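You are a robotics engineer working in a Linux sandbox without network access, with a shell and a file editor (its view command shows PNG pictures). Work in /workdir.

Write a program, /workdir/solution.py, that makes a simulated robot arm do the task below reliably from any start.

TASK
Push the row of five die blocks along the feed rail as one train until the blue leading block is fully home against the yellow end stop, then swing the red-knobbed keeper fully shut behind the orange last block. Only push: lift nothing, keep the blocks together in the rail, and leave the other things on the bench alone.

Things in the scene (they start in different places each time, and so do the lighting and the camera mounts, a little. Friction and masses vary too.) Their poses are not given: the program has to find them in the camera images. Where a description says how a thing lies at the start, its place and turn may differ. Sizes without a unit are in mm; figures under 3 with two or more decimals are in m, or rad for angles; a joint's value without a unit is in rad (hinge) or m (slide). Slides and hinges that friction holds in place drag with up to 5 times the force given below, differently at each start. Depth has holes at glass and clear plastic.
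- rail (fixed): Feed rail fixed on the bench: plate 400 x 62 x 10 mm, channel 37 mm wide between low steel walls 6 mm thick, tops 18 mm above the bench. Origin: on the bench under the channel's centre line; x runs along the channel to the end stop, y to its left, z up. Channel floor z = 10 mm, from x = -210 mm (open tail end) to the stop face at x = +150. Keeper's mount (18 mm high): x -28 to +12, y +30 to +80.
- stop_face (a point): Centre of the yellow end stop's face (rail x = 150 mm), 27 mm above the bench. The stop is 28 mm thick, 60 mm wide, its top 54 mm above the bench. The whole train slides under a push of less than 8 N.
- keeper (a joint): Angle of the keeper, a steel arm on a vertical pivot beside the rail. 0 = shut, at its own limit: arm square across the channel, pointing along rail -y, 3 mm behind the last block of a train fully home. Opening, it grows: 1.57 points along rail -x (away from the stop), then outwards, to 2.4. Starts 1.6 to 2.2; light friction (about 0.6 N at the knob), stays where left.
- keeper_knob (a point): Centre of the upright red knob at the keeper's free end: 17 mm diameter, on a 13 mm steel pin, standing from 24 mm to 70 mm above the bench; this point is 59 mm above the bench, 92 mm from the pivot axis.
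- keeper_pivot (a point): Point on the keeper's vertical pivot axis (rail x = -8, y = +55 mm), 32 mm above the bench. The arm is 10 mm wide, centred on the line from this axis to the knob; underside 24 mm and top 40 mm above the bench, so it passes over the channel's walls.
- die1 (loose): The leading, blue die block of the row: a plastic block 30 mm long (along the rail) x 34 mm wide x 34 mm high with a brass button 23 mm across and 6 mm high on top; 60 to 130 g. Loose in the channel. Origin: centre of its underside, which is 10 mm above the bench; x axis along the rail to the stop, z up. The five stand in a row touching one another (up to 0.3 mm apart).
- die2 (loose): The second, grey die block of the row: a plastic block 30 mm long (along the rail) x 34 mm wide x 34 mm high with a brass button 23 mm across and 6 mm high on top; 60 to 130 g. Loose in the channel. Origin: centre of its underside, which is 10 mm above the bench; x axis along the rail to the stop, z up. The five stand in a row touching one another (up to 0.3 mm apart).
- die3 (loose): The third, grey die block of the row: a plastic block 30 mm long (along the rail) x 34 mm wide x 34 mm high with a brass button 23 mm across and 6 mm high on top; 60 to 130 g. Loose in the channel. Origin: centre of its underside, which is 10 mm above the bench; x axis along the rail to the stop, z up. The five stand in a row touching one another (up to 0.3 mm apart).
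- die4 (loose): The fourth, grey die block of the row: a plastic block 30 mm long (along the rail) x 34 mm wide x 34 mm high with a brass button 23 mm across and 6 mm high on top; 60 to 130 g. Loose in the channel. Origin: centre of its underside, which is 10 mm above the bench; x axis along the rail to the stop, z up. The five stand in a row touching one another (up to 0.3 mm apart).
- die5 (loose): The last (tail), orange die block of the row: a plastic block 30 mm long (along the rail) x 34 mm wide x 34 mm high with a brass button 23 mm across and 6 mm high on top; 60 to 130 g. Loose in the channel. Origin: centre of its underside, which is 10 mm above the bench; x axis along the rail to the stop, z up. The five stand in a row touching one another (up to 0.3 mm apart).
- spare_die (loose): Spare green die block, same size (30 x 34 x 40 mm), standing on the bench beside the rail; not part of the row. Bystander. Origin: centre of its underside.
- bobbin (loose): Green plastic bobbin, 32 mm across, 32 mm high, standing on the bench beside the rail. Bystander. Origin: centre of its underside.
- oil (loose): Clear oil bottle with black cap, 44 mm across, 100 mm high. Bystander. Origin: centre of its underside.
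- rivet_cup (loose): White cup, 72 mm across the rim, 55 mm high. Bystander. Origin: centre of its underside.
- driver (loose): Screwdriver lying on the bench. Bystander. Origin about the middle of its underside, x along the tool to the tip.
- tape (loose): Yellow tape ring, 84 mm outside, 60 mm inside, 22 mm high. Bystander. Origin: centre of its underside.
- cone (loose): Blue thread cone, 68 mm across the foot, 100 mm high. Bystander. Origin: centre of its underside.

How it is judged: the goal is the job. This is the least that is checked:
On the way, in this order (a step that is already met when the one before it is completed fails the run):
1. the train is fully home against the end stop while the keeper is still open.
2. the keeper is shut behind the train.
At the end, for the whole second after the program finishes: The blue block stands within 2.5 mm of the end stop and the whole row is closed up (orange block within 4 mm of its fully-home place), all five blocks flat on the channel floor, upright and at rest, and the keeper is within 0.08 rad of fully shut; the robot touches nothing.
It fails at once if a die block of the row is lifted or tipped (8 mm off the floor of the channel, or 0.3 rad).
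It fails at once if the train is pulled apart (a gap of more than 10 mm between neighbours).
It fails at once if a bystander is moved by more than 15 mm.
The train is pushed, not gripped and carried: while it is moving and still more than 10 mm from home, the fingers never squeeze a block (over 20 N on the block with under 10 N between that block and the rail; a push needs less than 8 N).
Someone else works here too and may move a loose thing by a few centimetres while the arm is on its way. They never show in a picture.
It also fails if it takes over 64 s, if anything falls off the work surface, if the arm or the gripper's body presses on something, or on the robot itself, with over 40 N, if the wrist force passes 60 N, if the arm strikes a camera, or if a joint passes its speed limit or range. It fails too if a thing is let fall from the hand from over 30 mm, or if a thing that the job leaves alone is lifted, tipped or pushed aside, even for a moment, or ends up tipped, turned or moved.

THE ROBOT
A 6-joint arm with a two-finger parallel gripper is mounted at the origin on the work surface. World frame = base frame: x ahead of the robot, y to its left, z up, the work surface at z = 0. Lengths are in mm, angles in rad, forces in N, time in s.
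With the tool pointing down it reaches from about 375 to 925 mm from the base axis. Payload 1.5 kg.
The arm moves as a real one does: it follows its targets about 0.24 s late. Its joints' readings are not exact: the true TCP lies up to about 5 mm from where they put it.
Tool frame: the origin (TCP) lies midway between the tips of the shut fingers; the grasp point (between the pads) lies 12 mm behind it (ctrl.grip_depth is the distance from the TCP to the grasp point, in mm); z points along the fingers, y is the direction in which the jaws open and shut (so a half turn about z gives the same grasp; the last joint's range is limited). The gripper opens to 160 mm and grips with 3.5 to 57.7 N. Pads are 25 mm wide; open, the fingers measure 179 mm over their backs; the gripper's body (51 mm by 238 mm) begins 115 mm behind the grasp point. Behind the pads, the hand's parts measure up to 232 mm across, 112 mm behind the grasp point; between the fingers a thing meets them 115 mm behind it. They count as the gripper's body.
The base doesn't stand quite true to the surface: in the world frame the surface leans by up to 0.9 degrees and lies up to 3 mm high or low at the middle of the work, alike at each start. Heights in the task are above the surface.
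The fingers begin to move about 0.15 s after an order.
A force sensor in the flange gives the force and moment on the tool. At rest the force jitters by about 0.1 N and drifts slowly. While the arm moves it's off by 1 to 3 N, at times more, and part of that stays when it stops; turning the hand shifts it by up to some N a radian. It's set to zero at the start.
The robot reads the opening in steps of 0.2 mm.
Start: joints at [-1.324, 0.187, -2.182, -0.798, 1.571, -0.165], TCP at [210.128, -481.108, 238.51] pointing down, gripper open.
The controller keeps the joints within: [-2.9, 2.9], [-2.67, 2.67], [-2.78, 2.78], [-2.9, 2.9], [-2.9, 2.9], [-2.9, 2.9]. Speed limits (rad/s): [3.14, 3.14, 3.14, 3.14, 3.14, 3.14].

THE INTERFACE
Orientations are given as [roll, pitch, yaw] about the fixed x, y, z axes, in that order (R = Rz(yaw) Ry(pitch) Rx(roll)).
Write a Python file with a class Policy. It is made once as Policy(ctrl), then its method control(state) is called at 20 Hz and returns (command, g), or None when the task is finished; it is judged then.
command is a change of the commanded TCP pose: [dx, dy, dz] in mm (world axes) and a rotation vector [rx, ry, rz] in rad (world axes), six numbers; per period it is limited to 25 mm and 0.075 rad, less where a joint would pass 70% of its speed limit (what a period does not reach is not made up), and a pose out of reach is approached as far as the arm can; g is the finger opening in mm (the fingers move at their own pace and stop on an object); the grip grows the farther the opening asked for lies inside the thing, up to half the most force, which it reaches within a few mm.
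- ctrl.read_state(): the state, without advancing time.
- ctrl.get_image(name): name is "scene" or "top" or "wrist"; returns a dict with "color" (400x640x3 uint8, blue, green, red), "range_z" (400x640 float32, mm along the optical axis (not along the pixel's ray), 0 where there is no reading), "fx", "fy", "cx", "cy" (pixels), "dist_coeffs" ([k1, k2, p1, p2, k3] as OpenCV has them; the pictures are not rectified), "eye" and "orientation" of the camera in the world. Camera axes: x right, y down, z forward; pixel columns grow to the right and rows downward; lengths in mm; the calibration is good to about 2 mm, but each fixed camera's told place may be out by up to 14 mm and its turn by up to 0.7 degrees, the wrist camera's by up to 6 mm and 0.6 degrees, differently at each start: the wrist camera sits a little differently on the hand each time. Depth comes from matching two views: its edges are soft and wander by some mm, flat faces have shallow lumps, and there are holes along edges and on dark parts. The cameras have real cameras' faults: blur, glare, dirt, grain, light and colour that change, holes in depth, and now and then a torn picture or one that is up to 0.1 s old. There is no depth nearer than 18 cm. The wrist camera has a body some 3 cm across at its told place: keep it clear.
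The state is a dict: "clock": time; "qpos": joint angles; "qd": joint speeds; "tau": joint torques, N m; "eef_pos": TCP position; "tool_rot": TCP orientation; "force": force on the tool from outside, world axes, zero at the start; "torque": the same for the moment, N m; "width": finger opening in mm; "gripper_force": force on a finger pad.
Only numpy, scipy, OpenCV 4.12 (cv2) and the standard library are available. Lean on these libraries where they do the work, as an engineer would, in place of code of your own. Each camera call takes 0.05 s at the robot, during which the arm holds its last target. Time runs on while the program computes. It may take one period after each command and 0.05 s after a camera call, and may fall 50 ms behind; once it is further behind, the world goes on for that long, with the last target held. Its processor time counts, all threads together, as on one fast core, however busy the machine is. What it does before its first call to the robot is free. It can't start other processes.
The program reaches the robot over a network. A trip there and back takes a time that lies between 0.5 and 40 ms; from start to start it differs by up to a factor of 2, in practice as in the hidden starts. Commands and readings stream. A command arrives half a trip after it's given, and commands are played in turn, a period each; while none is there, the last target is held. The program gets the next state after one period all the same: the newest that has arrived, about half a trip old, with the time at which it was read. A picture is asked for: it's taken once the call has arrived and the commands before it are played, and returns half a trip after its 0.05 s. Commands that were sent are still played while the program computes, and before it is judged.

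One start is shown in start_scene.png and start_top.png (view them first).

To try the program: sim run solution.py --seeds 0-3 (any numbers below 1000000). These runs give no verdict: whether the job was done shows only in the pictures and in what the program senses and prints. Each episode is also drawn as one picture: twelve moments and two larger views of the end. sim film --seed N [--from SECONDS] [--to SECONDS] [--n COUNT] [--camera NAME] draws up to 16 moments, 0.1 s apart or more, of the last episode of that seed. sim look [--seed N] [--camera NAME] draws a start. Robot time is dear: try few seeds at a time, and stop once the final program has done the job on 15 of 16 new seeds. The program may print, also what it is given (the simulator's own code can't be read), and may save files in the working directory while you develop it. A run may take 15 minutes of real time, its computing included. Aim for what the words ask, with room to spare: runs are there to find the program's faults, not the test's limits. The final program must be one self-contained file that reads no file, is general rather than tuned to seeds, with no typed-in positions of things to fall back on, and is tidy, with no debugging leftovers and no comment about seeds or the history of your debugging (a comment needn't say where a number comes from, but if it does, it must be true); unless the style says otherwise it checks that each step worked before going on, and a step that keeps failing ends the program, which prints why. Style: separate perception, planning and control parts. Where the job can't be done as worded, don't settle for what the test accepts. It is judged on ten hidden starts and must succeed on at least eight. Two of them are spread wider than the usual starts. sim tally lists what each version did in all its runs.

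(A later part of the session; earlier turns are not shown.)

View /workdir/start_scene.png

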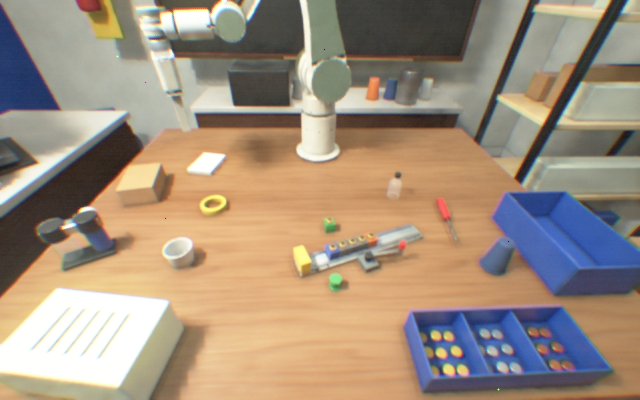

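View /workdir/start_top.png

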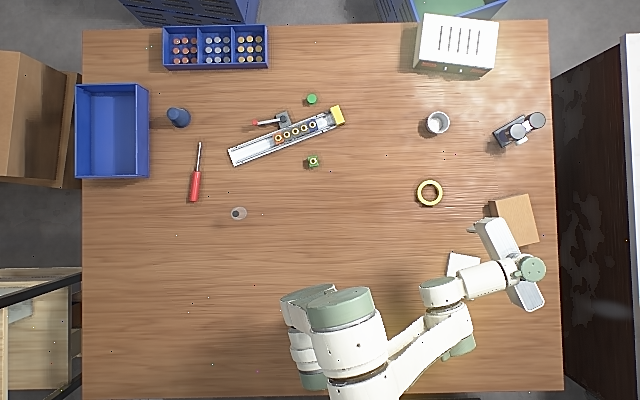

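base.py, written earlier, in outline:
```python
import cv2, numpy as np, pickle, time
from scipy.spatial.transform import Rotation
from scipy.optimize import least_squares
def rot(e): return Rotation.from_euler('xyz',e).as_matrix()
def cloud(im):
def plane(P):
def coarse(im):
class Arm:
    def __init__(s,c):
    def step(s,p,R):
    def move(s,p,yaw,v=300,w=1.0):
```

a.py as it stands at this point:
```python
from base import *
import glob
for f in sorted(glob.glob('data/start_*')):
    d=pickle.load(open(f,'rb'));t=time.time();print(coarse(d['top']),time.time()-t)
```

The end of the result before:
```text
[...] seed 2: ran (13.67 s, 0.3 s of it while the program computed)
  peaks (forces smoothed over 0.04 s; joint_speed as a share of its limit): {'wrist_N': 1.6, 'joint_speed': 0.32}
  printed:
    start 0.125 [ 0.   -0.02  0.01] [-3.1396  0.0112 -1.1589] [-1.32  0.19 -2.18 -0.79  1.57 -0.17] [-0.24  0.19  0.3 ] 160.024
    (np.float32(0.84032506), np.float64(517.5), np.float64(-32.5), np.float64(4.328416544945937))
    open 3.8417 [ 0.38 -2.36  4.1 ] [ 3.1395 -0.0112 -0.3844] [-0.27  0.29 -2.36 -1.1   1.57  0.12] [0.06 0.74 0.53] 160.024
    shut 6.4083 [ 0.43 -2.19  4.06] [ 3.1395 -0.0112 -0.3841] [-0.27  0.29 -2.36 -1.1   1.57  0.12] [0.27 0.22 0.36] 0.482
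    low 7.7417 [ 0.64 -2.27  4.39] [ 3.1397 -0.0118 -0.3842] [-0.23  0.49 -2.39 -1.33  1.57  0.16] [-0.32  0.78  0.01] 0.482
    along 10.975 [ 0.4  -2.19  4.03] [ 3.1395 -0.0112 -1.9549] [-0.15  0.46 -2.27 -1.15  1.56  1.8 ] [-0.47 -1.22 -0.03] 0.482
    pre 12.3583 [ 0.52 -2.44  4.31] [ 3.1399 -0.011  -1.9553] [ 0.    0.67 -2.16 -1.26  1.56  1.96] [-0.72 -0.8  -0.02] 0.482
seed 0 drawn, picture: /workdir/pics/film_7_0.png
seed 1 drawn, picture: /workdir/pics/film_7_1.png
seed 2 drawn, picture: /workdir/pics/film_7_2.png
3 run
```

```bash
cd /workdir; cat > a.py <<'E'
from base import *
import glob
fs=sorted(glob.glob('data/p1_*'));print(fs)
Ds=[pickle.load(open(f,'rb')) for f in fs]
cv2.imwrite('m.png',np.vstack([np.hstack([D[n]['wrist']['color'] for D in Ds]) for n in ('open','shut','low','along','pre')]))
rows=[]
for n in ('open','shut','low','along','pre'):
    r=[]
    for D in Ds:
        w=D[n]['wrist'];P=cloud(w);ok=w['range_z']>0;c=plane(P[ok][::9]);print(n,c, c@[550,0,1]);H=P[...,2]-P[...,:2]@c[:2]-c[2]
        h=cv2.applyColorMap(np.clip((H+10)*3,0,255).astype('u1'),cv2.COLORMAP_JET);h[~ok]=0;r.append(h)
    rows.append(np.hstack(r))
cv2.imwrite('m2.png',np.vstack(rows))
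E
python3 a.py
```

View /workdir/m.png

View /workdir/m2.png

View /workdir/pics/film_7_0.png

```text
['data/p1_502502.pkl', 'data/p1_517532.pkl', 'data/p1_607542.pkl']
open [ 0.01994162  0.00970141 -8.87045562] 2.0974361544222884
open [ 1.55361201e-02 -2.95434668e-03 -8.48531065e+00] 0.0595553817092469
open [ 1.32151399e-02  2.79263439e-03 -4.86149042e+00] 2.4068365156210767
shut [ 0.02001613  0.00980161 -8.91484555] 2.094028586813737
shut [ 1.56080189e-02 -2.91007812e-03 -8.50533506e+00] 0.07907534258570692
shut [ 1.31744291e-02  2.75625808e-03 -4.83386124e+00] 2.412074759393354
low [ 0.02001615  0.00977132 -9.43927895] 1.5696043592940594
low [ 1.56231144e-02 -2.85925932e-03 -8.89364921e+00] -0.3009362734947931
low [ 1.33709651e-02  2.76947547e-03 -5.36455810e+00] 1.9894726806682517
along [ 2.62215043e-02 -2.30677362e-03 -1.23498910e+01] 2.0719364031116836
along [ 1.35559453e-02  1.53034042e-03 -7.37163912e+00] 0.08413081426779812
along [ 1.92977228e-02  4.82217269e-03 -8.99245078e+00] 1.6212967498529256
pre [ 2.65870355e-02 -2.02166839e-03 -1.26781484e+01] 1.9447211443289554
pre [ 1.39600659e-02  1.84378752e-03 -7.66260414e+00] 0.015432112847429735
pre [ 1.96347857e-02  5.07086800e-03 -9.67565369e+00] 1.1234784288793307
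```

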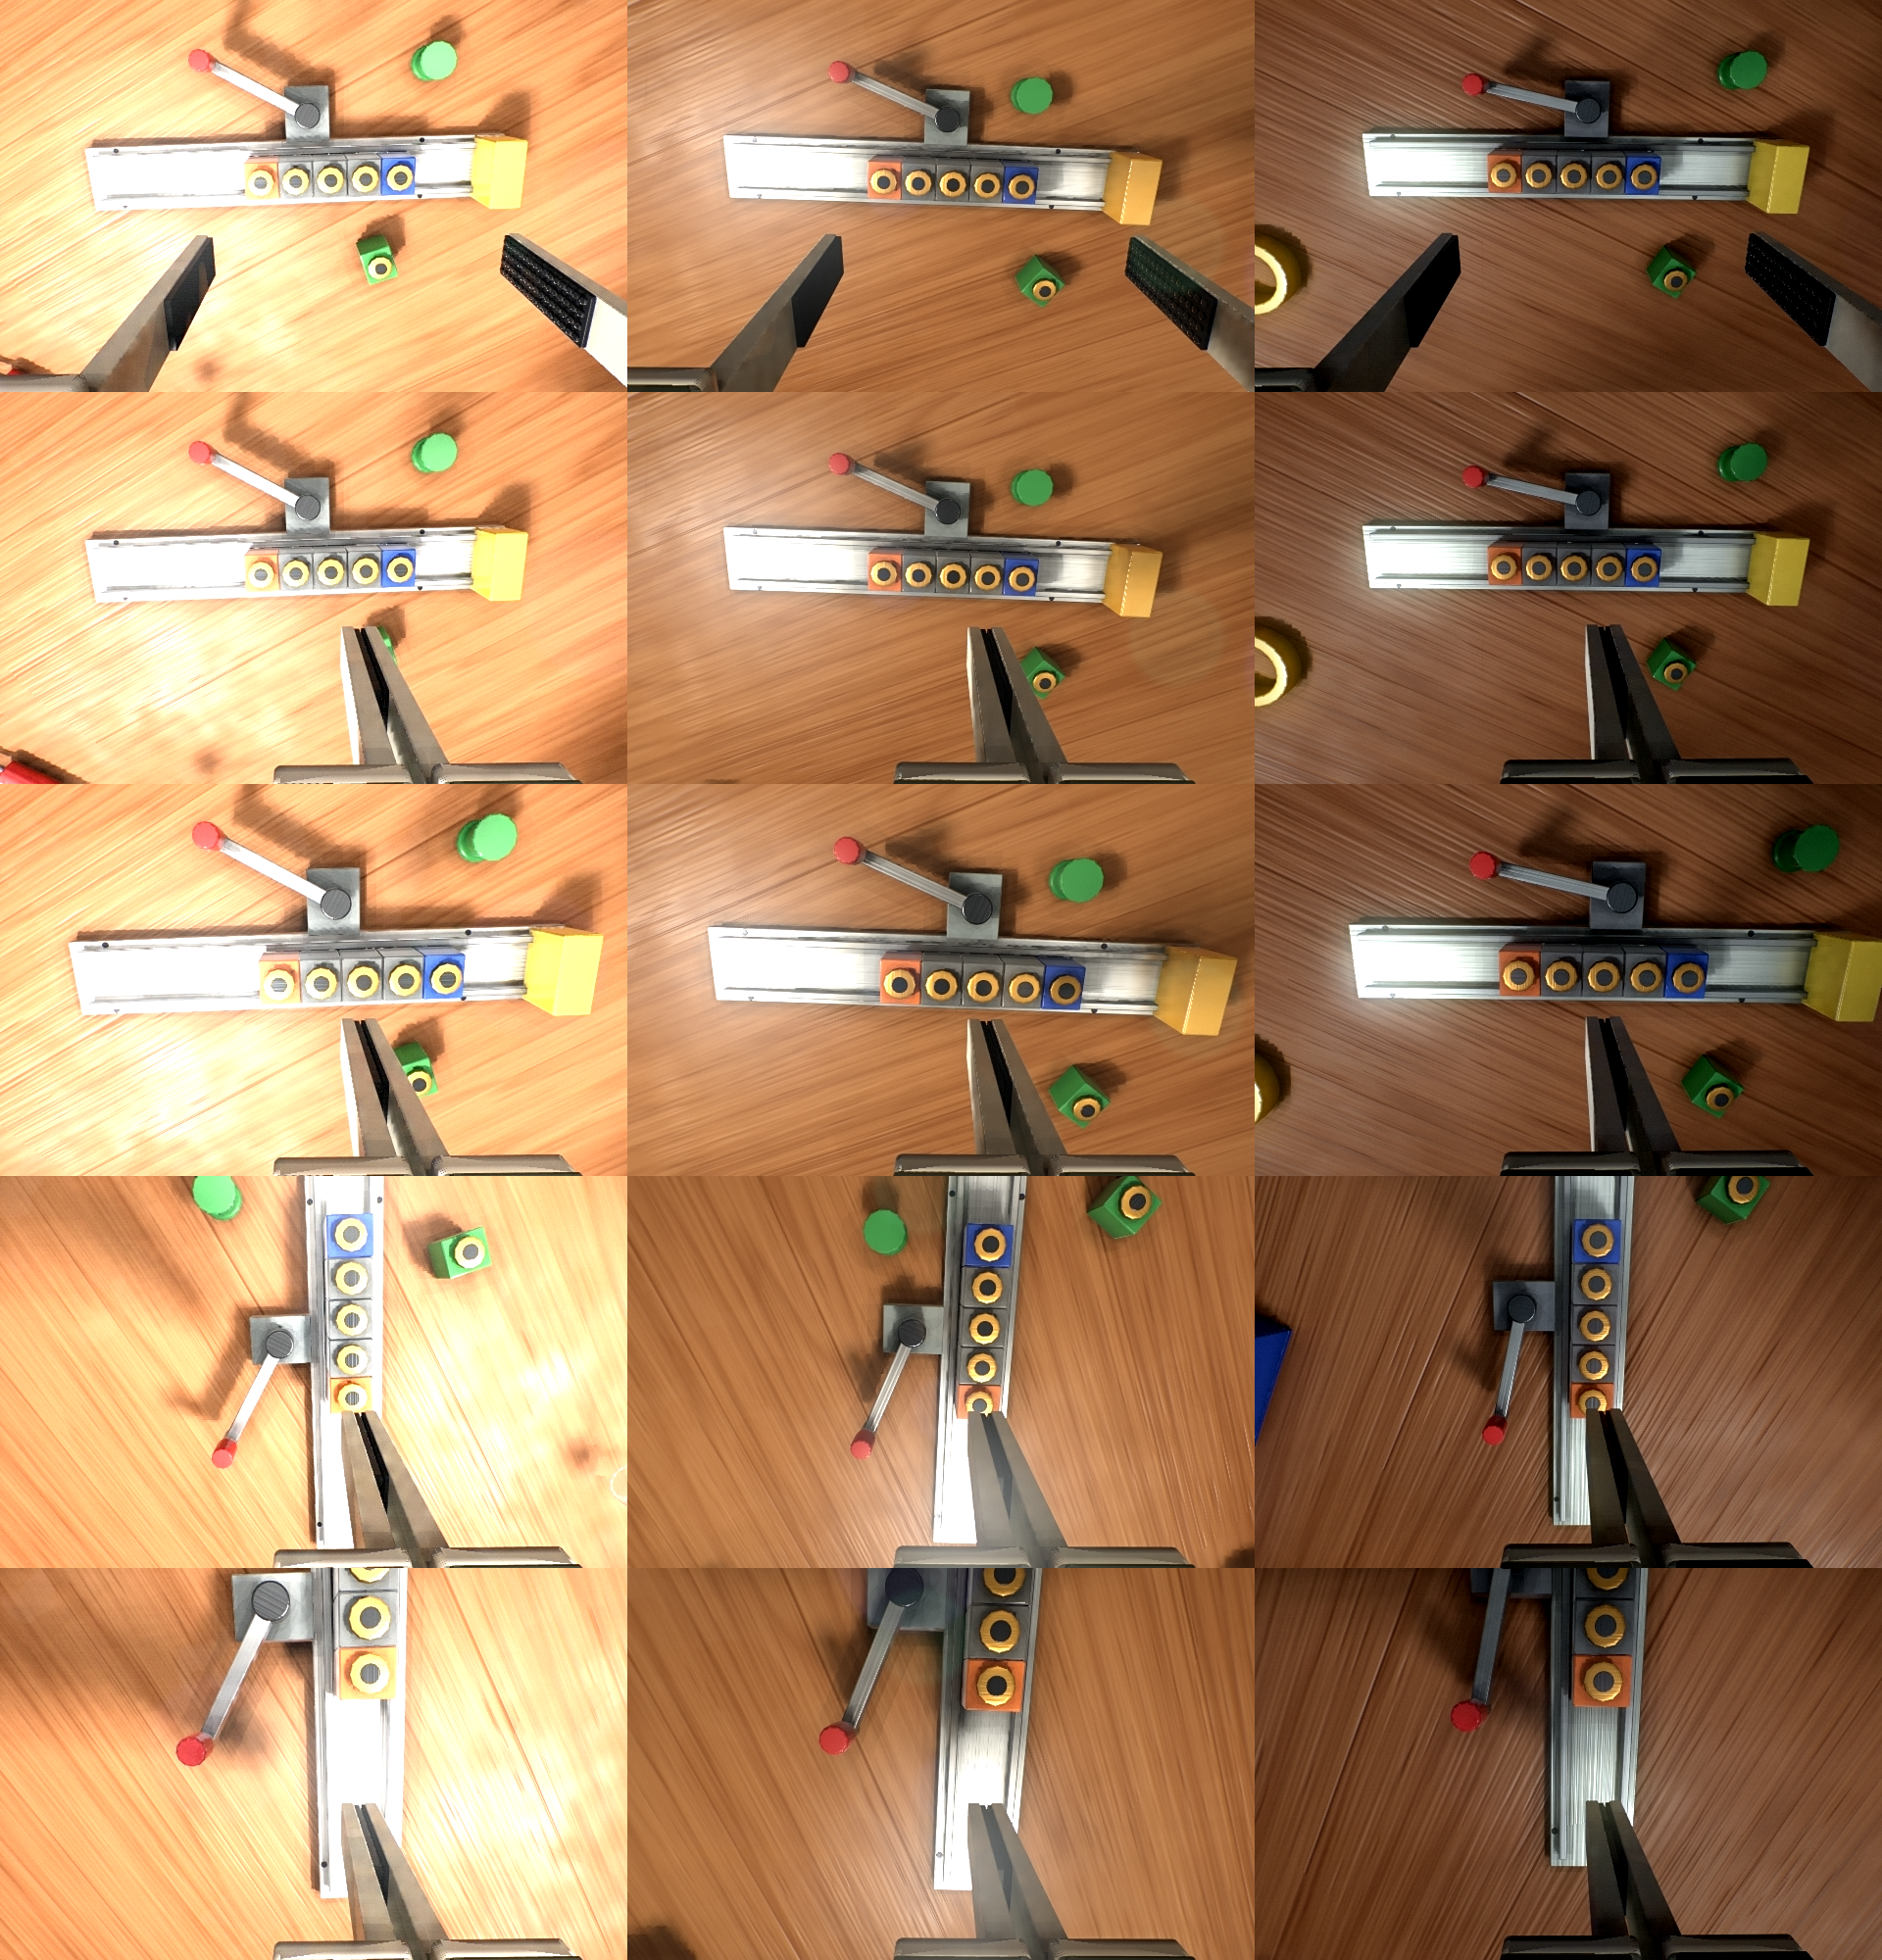

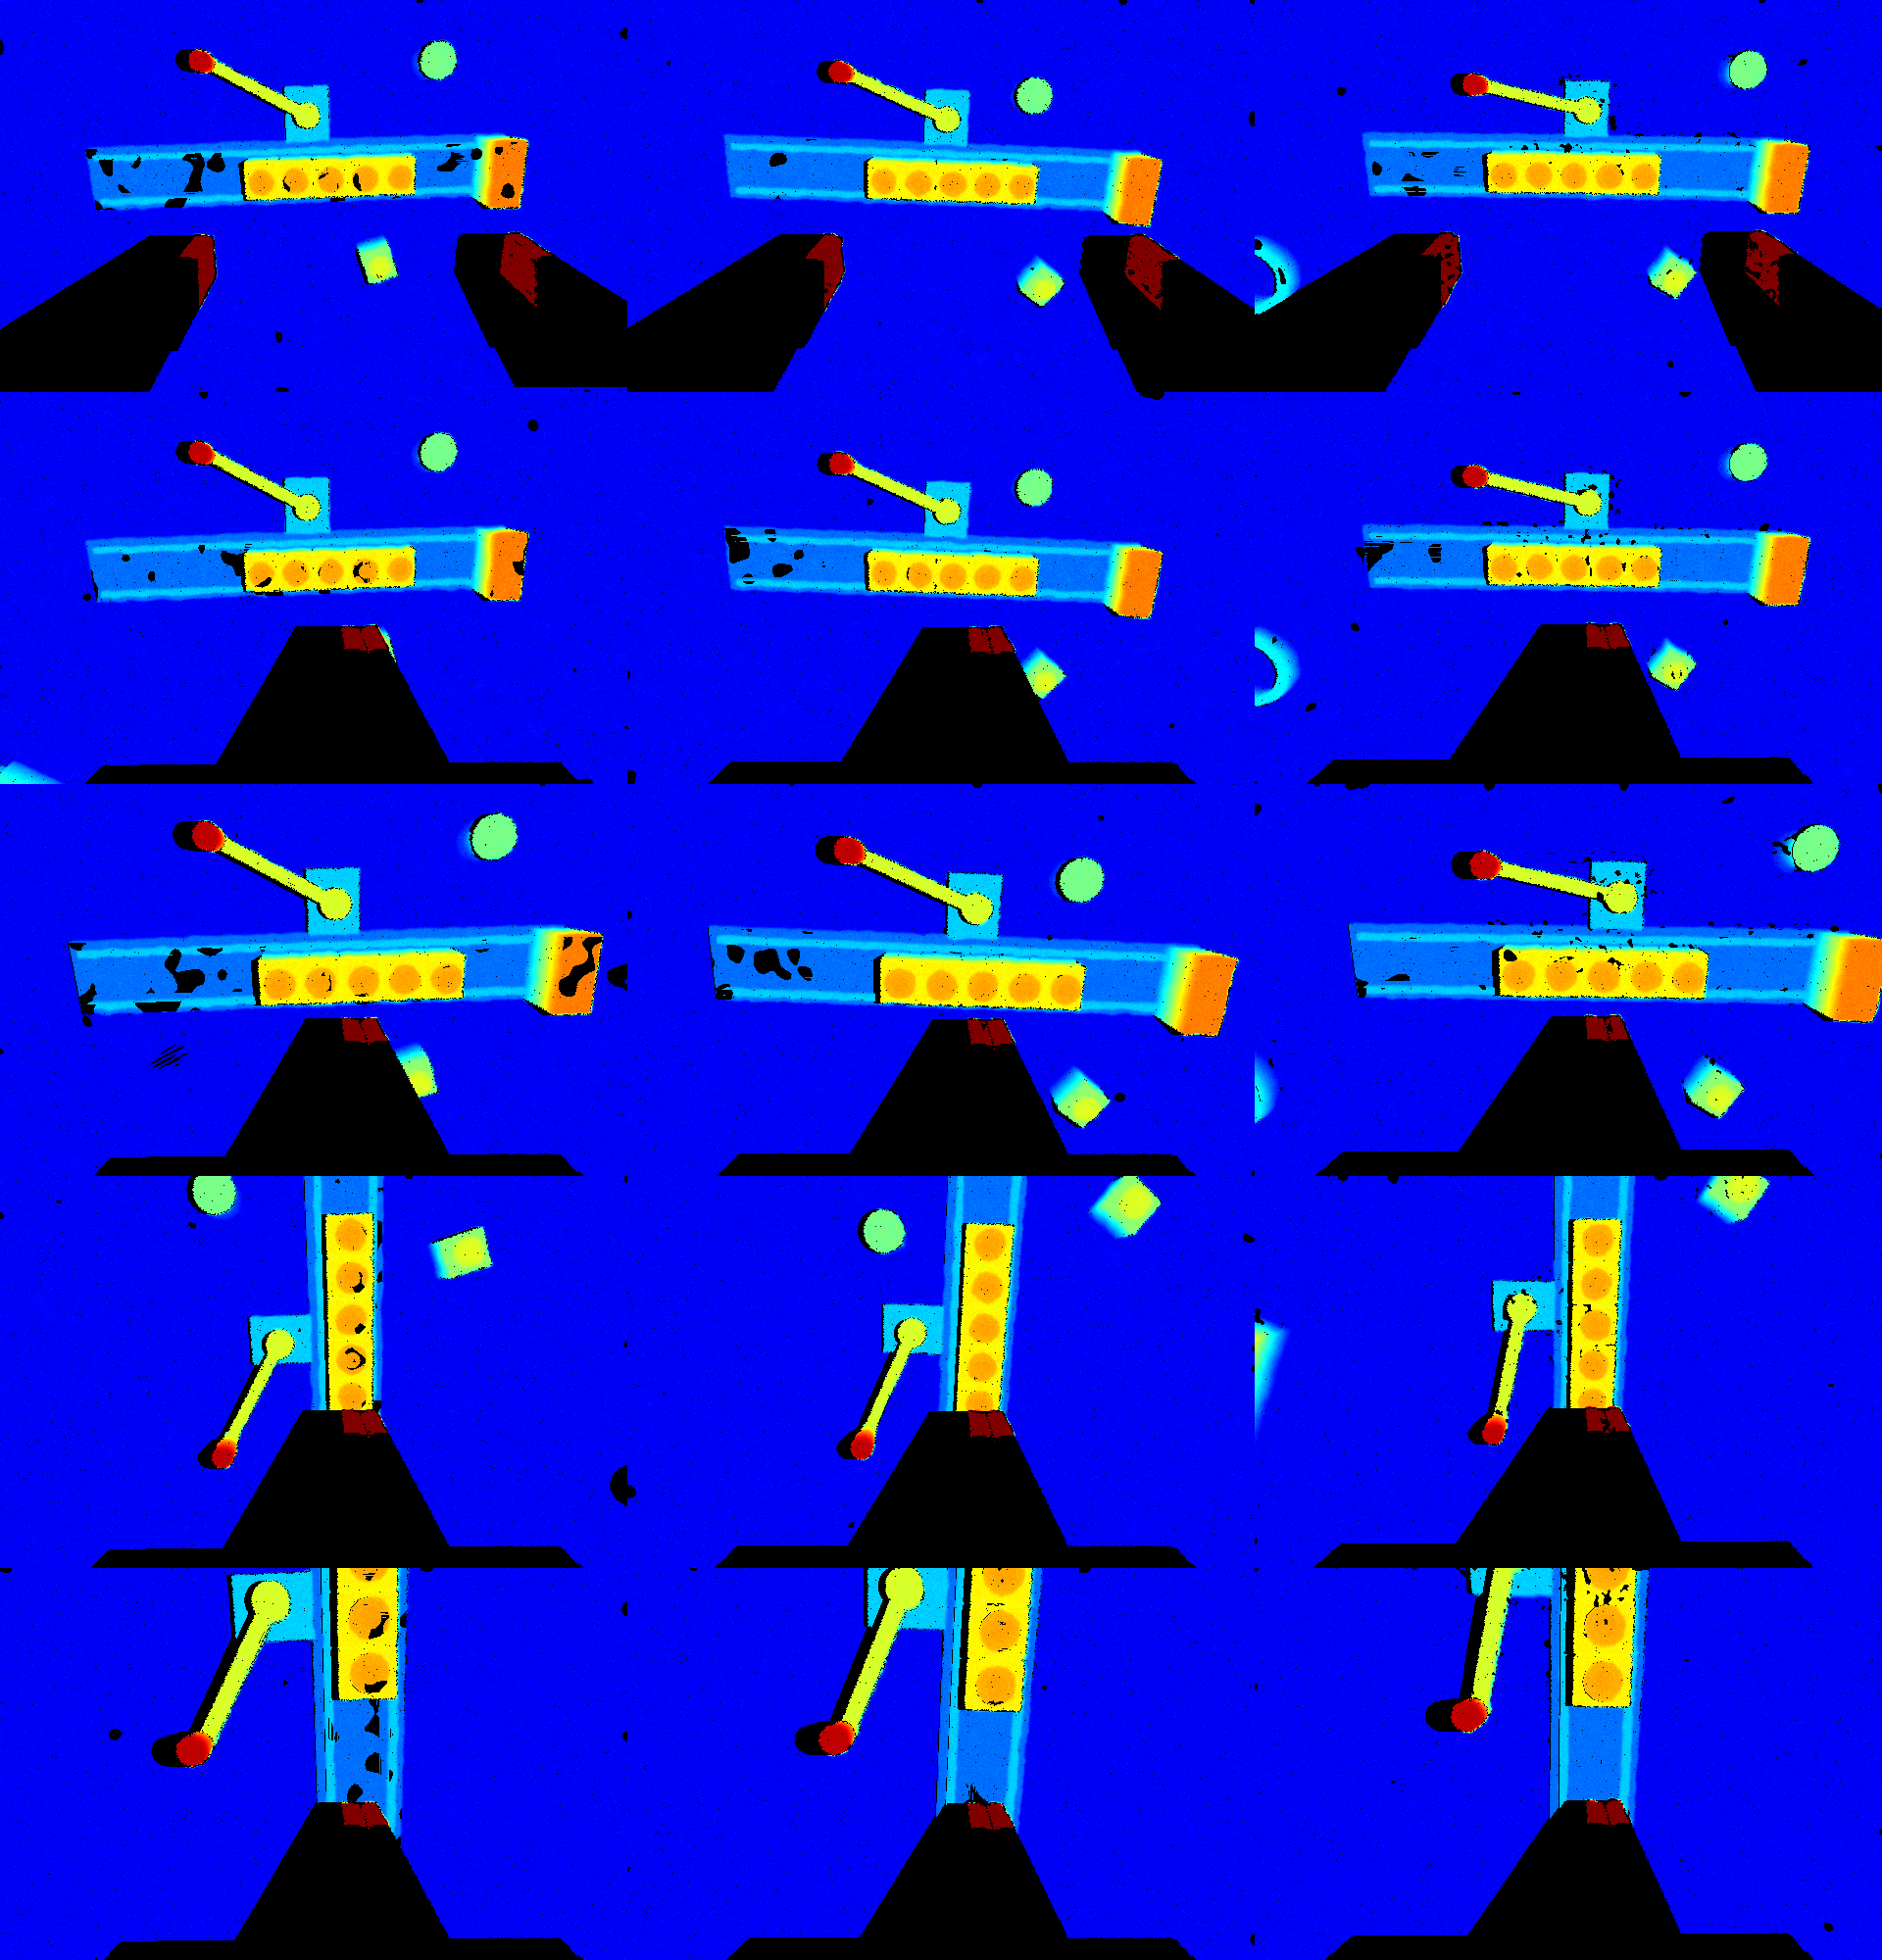

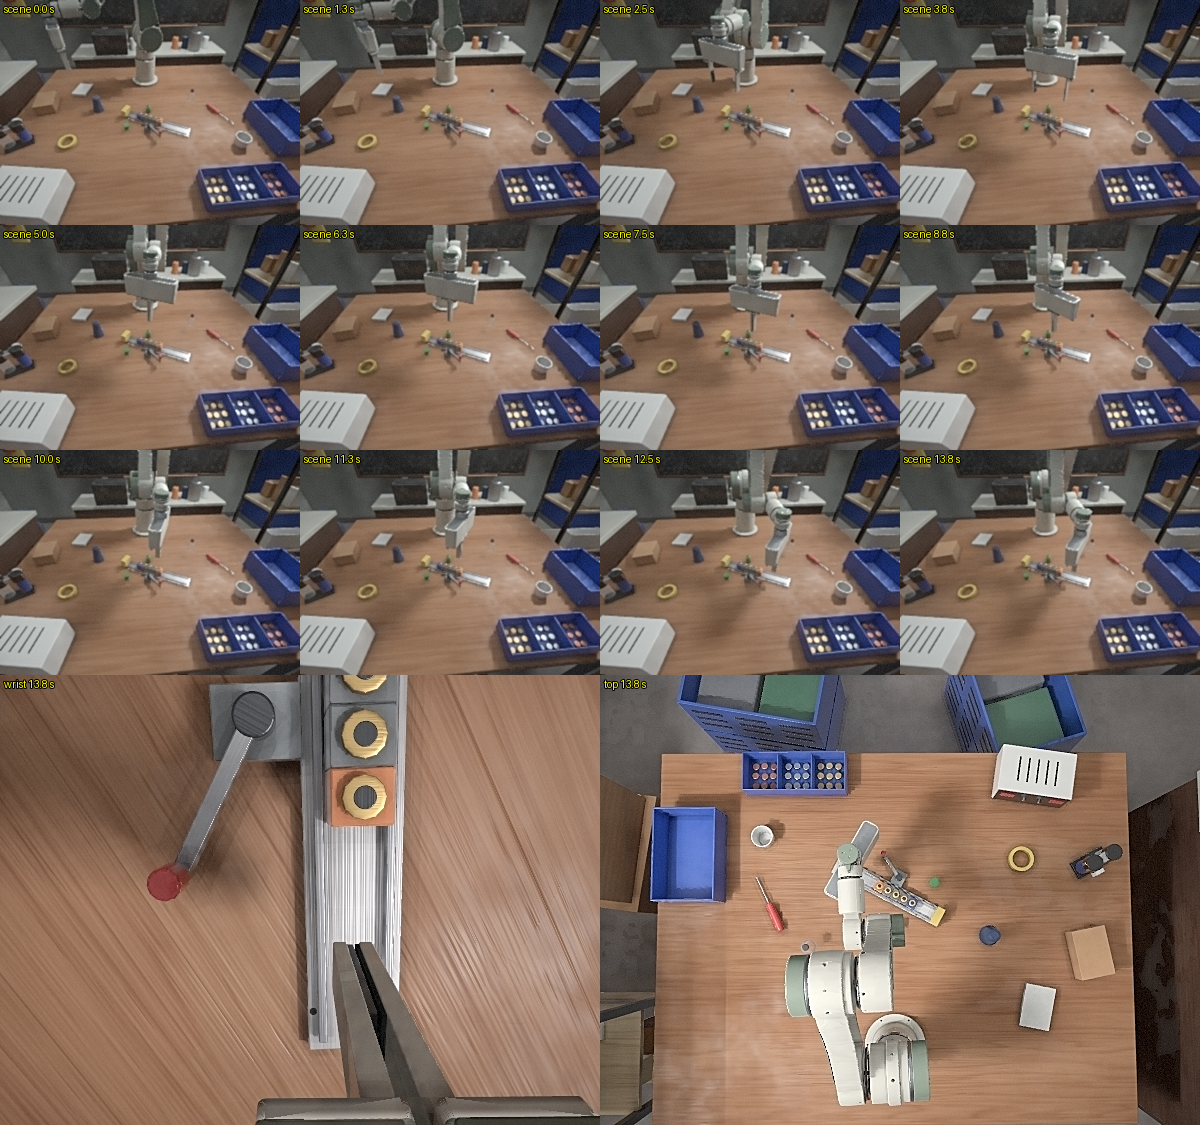

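```bash
cd /workdir; cat > a.py <<'E'
from base import *
import glob
np.set_printoptions(precision=2,suppress=True,linewidth=150)
fs=sorted(glob.glob('data/p1_*'))
Ds=[pickle.load(open(f,'rb')) for f in fs]
ims=[]
for D in Ds:
  for n in ('open','shut','low','along','pre'):
    w=D[n]['wrist'];st=D[n]['state'];P=(cloud(w)-st['eef_pos'])@rot(st['tool_rot']);ok=(w['range_z']>0)&(P[...,2]<15)&(abs(P[...,0])<40)
    p=P[ok]
    print(n,len(p),[np.percentile(p[:,i],[2,10,50,90,98]) for i in range(3)])
    if n=='low':
        im=np.zeros((400,1200,3),'u1')
        for k,(i,j) in enumerate([(1,2),(0,2),(1,0)]):
            cv2.line(im,(200+400*k,0),(200+400*k,400),(0,0,200));cv2.line(im,(400*k,250),(400*k+400,250),(0,0,200))
            for q in p: cv2.circle(im,(int(200+400*k+q[i]*10),int(250+q[j]*10)),1,(255,255,255))
        ims.append(np.hstack([im,cv2.resize(w['color'][220:320,320:420],None,fx=4,fy=4)]))
cv2.imwrite('m.png',np.vstack(ims))
for D in Ds:
    w=D['low']['wrist'];P=cloud(w);ok=w['range_z']>0;c=plane(P[ok][::9]);H=(P[...,2]-P[...,:2]@c[:2]-c[2])[ok]
    h,e=np.histogram(H,np.arange(-3.5,76)); print([(int(a+.5),int(b)) for a,b in zip(e,h) if b>60])
E
python3 a.py
```

View /workdir/m.png

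```text
open 3043 [array([-13.88, -10.86,   1.11,   9.14,   9.73]), array([-87.53, -82.24,  80.76,  83.1 ,  87.69]), array([-35.29, -31.94, -20.65,  -7.16,  -2.05])]
shut 857 [array([5.46, 8.29, 9.07, 9.63, 9.91]), array([-9.07, -7.55,  0.68,  8.07, 10.6 ]), array([-31.66, -30.29, -19.46,  -6.71,  -0.15])]
low 850 [array([ 5.91,  8.42,  9.33,  9.85, 10.2 ]), array([-9.12, -7.72,  0.4 ,  7.85, 10.  ]), array([-31.93, -30.45, -19.85,  -7.44,  -0.54])]
along 855 [array([6.71, 8.25, 9.14, 9.71, 9.96]), array([-9.17, -7.69,  0.22,  7.97,  9.93]), array([-31.7 , -29.93, -19.38,  -6.92,  -1.66])]
pre 1432 [array([ 7.22,  8.51,  9.65, 37.84, 39.48]), array([-96.96, -93.31,  -6.15,   6.75,   9.6 ]), array([-31.55, -28.9 ,  -9.33,   1.61,  10.23])]
open 3130 [array([-15.5 , -12.17,   0.2 ,   8.23,   8.94]), array([-87.67, -82.99,  79.8 ,  82.66,  87.54]), array([-35.73, -32.37, -20.65,  -6.17,  -1.06])]
shut 869 [array([5.76, 7.02, 7.87, 8.4 , 8.77]), array([-9.65, -8.04, -0.12,  7.35,  9.54]), array([-32.43, -30.85, -19.62,  -5.77,  -0.98])]
low 907 [array([5.23, 7.26, 8.12, 8.65, 8.93]), array([-9.61, -8.12,  0.63,  7.8 , 10.37]), array([-32.85, -31.22, -19.85,  -5.66,   1.8 ])]
along 907 [array([5.01, 7.09, 7.94, 8.5 , 8.8 ]), array([-9.65, -8.14,  0.02,  7.64,  9.77]), array([-32.27, -30.44, -19.48,  -5.59,   0.69])]
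pre 1111 [array([ 4.82,  7.39,  8.23, 37.72, 39.58]), array([-87.11, -81.56,  -2.6 ,   7.03,   9.63]), array([-32.51, -30.31, -16.02,   3.76,   7.27])]
open 2630 [array([-13.16,  -9.73,   2.1 ,  10.23,  10.59]), array([-92.88, -88.37,  74.82,  77.82,  83.46]), array([-35.58, -31.8 , -21.43,  -7.13,   0.39])]
shut 819 [array([ 7.94,  9.17,  9.93, 10.52, 10.78]), array([-14.82, -13.29,  -5.59,   2.29,   4.48]), array([-31.44, -29.69, -19.  ,  -6.54,  -1.39])]
low 788 [array([ 8.18,  9.26, 10.2 , 10.85, 11.17]), array([-14.81, -13.49,  -6.07,   2.35,   4.05]), array([-31.81, -29.99, -19.47,  -6.65,  -1.46])]
along 747 [array([ 6.6 ,  9.22, 10.01, 10.65, 10.97]), array([-14.81, -13.55,  -5.34,   2.6 ,   5.11]), array([-31.1 , -29.24, -17.88,  -6.27,   0.59])]
pre 828 [array([ 7.44,  9.36, 10.32, 11.1 , 11.49]), array([-14.9 , -13.38,  -5.67,   2.19,   4.26]), array([-31.43, -29.99, -19.45,  -7.14,  -0.76])]
[(-2, 3740), (-1, 39501), (0, 85345), (1, 37606), (2, 3776), (3, 514), (4, 403), (5, 356), (6, 341), (7, 326), (8, 600), (9, 2976), (10, 6535), (11, 3626), (12, 943), (13, 648), (14, 643), (15, 711), (16, 980), (17, 2184), (18, 3001), (19, 1095), (20, 260), (21, 179), (22, 171), (23, 180), (24, 132), (25, 167), (26, 180), (27, 176), (28, 152), (29, 203), (30, 238), (31, 623), (32, 927), (33, 513), (34, 340), (35, 240), (36, 199), (37, 201), (38, 288), (39, 769), (40, 1495), (41, 800), (42, 426), (43, 1342), (44, 2419), (45, 1074), (46, 391), (47, 339), (48, 415), (49, 916), (50, 1557), (51, 1047), (52, 318), (53, 526), (54, 981), (55, 487), (69, 156), (70, 303), (71, 96)]
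[(-2, 3775), (-1, 39896), (0, 85722), (1, 37862), (2, 3897), (3, 539), (4, 374), (5, 362), (6, 305), (7, 331), (8, 631), (9, 3067), (10, 6363), (11, 3412), (12, 915), (13, 604), (14, 632), (15, 753), (16, 1064), (17, 2341), (18, 3092), (19, 1149), (20, 240), (21, 196), (22, 175), (23, 179), (24, 169), (25, 165), (26, 199), (27, 186), (28, 196), (29, 186), (30, 245), (31, 598), (32, 937), (33, 583), (34, 475), (35, 296), (36, 209), (37, 237), (38, 332), (39, 920), (40, 1425), (41, 697), (42, 441), (43, 1513), (44, 2253), (45, 956), (46, 364), (47, 339), (48, 449), (49, 1015), (50, 1513), (51, 934), (52, 330), (53, 774), (54, 1480), (55, 548), (69, 164), (70, 262), (71, 72)]
[(-2, 3582), (-1, 38447), (0, 83239), (1, 35889), (2, 3601), (3, 581), (4, 488), (5, 401), (6, 409), (7, 424), (8, 744), (9, 3579), (10, 7516), (11, 3773), (12, 1019), (13, 714), (14, 691), (15, 787), (16, 1155), (17, 2490), (18, 3118), (19, 1211), (20, 318), (21, 330), (22, 275), (23, 221), (24, 199), (25, 183), (26, 187), (27, 169), (28, 186), (29, 218), (30, 268), (31, 658), (32, 965), (33, 621), (34, 526), (35, 276), (36, 235), (37, 212), (38, 328), (39, 956), (40, 1442), (41, 704), (42, 430), (43, 1479), (44, 2274), (45, 968), (46, 388), (47, 335), (48, 479), (49, 1065), (50, 1611), (51, 974), (52, 317), (53, 763), (54, 1545), (55, 589), (69, 187), (70, 260), (71, 64)]
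```

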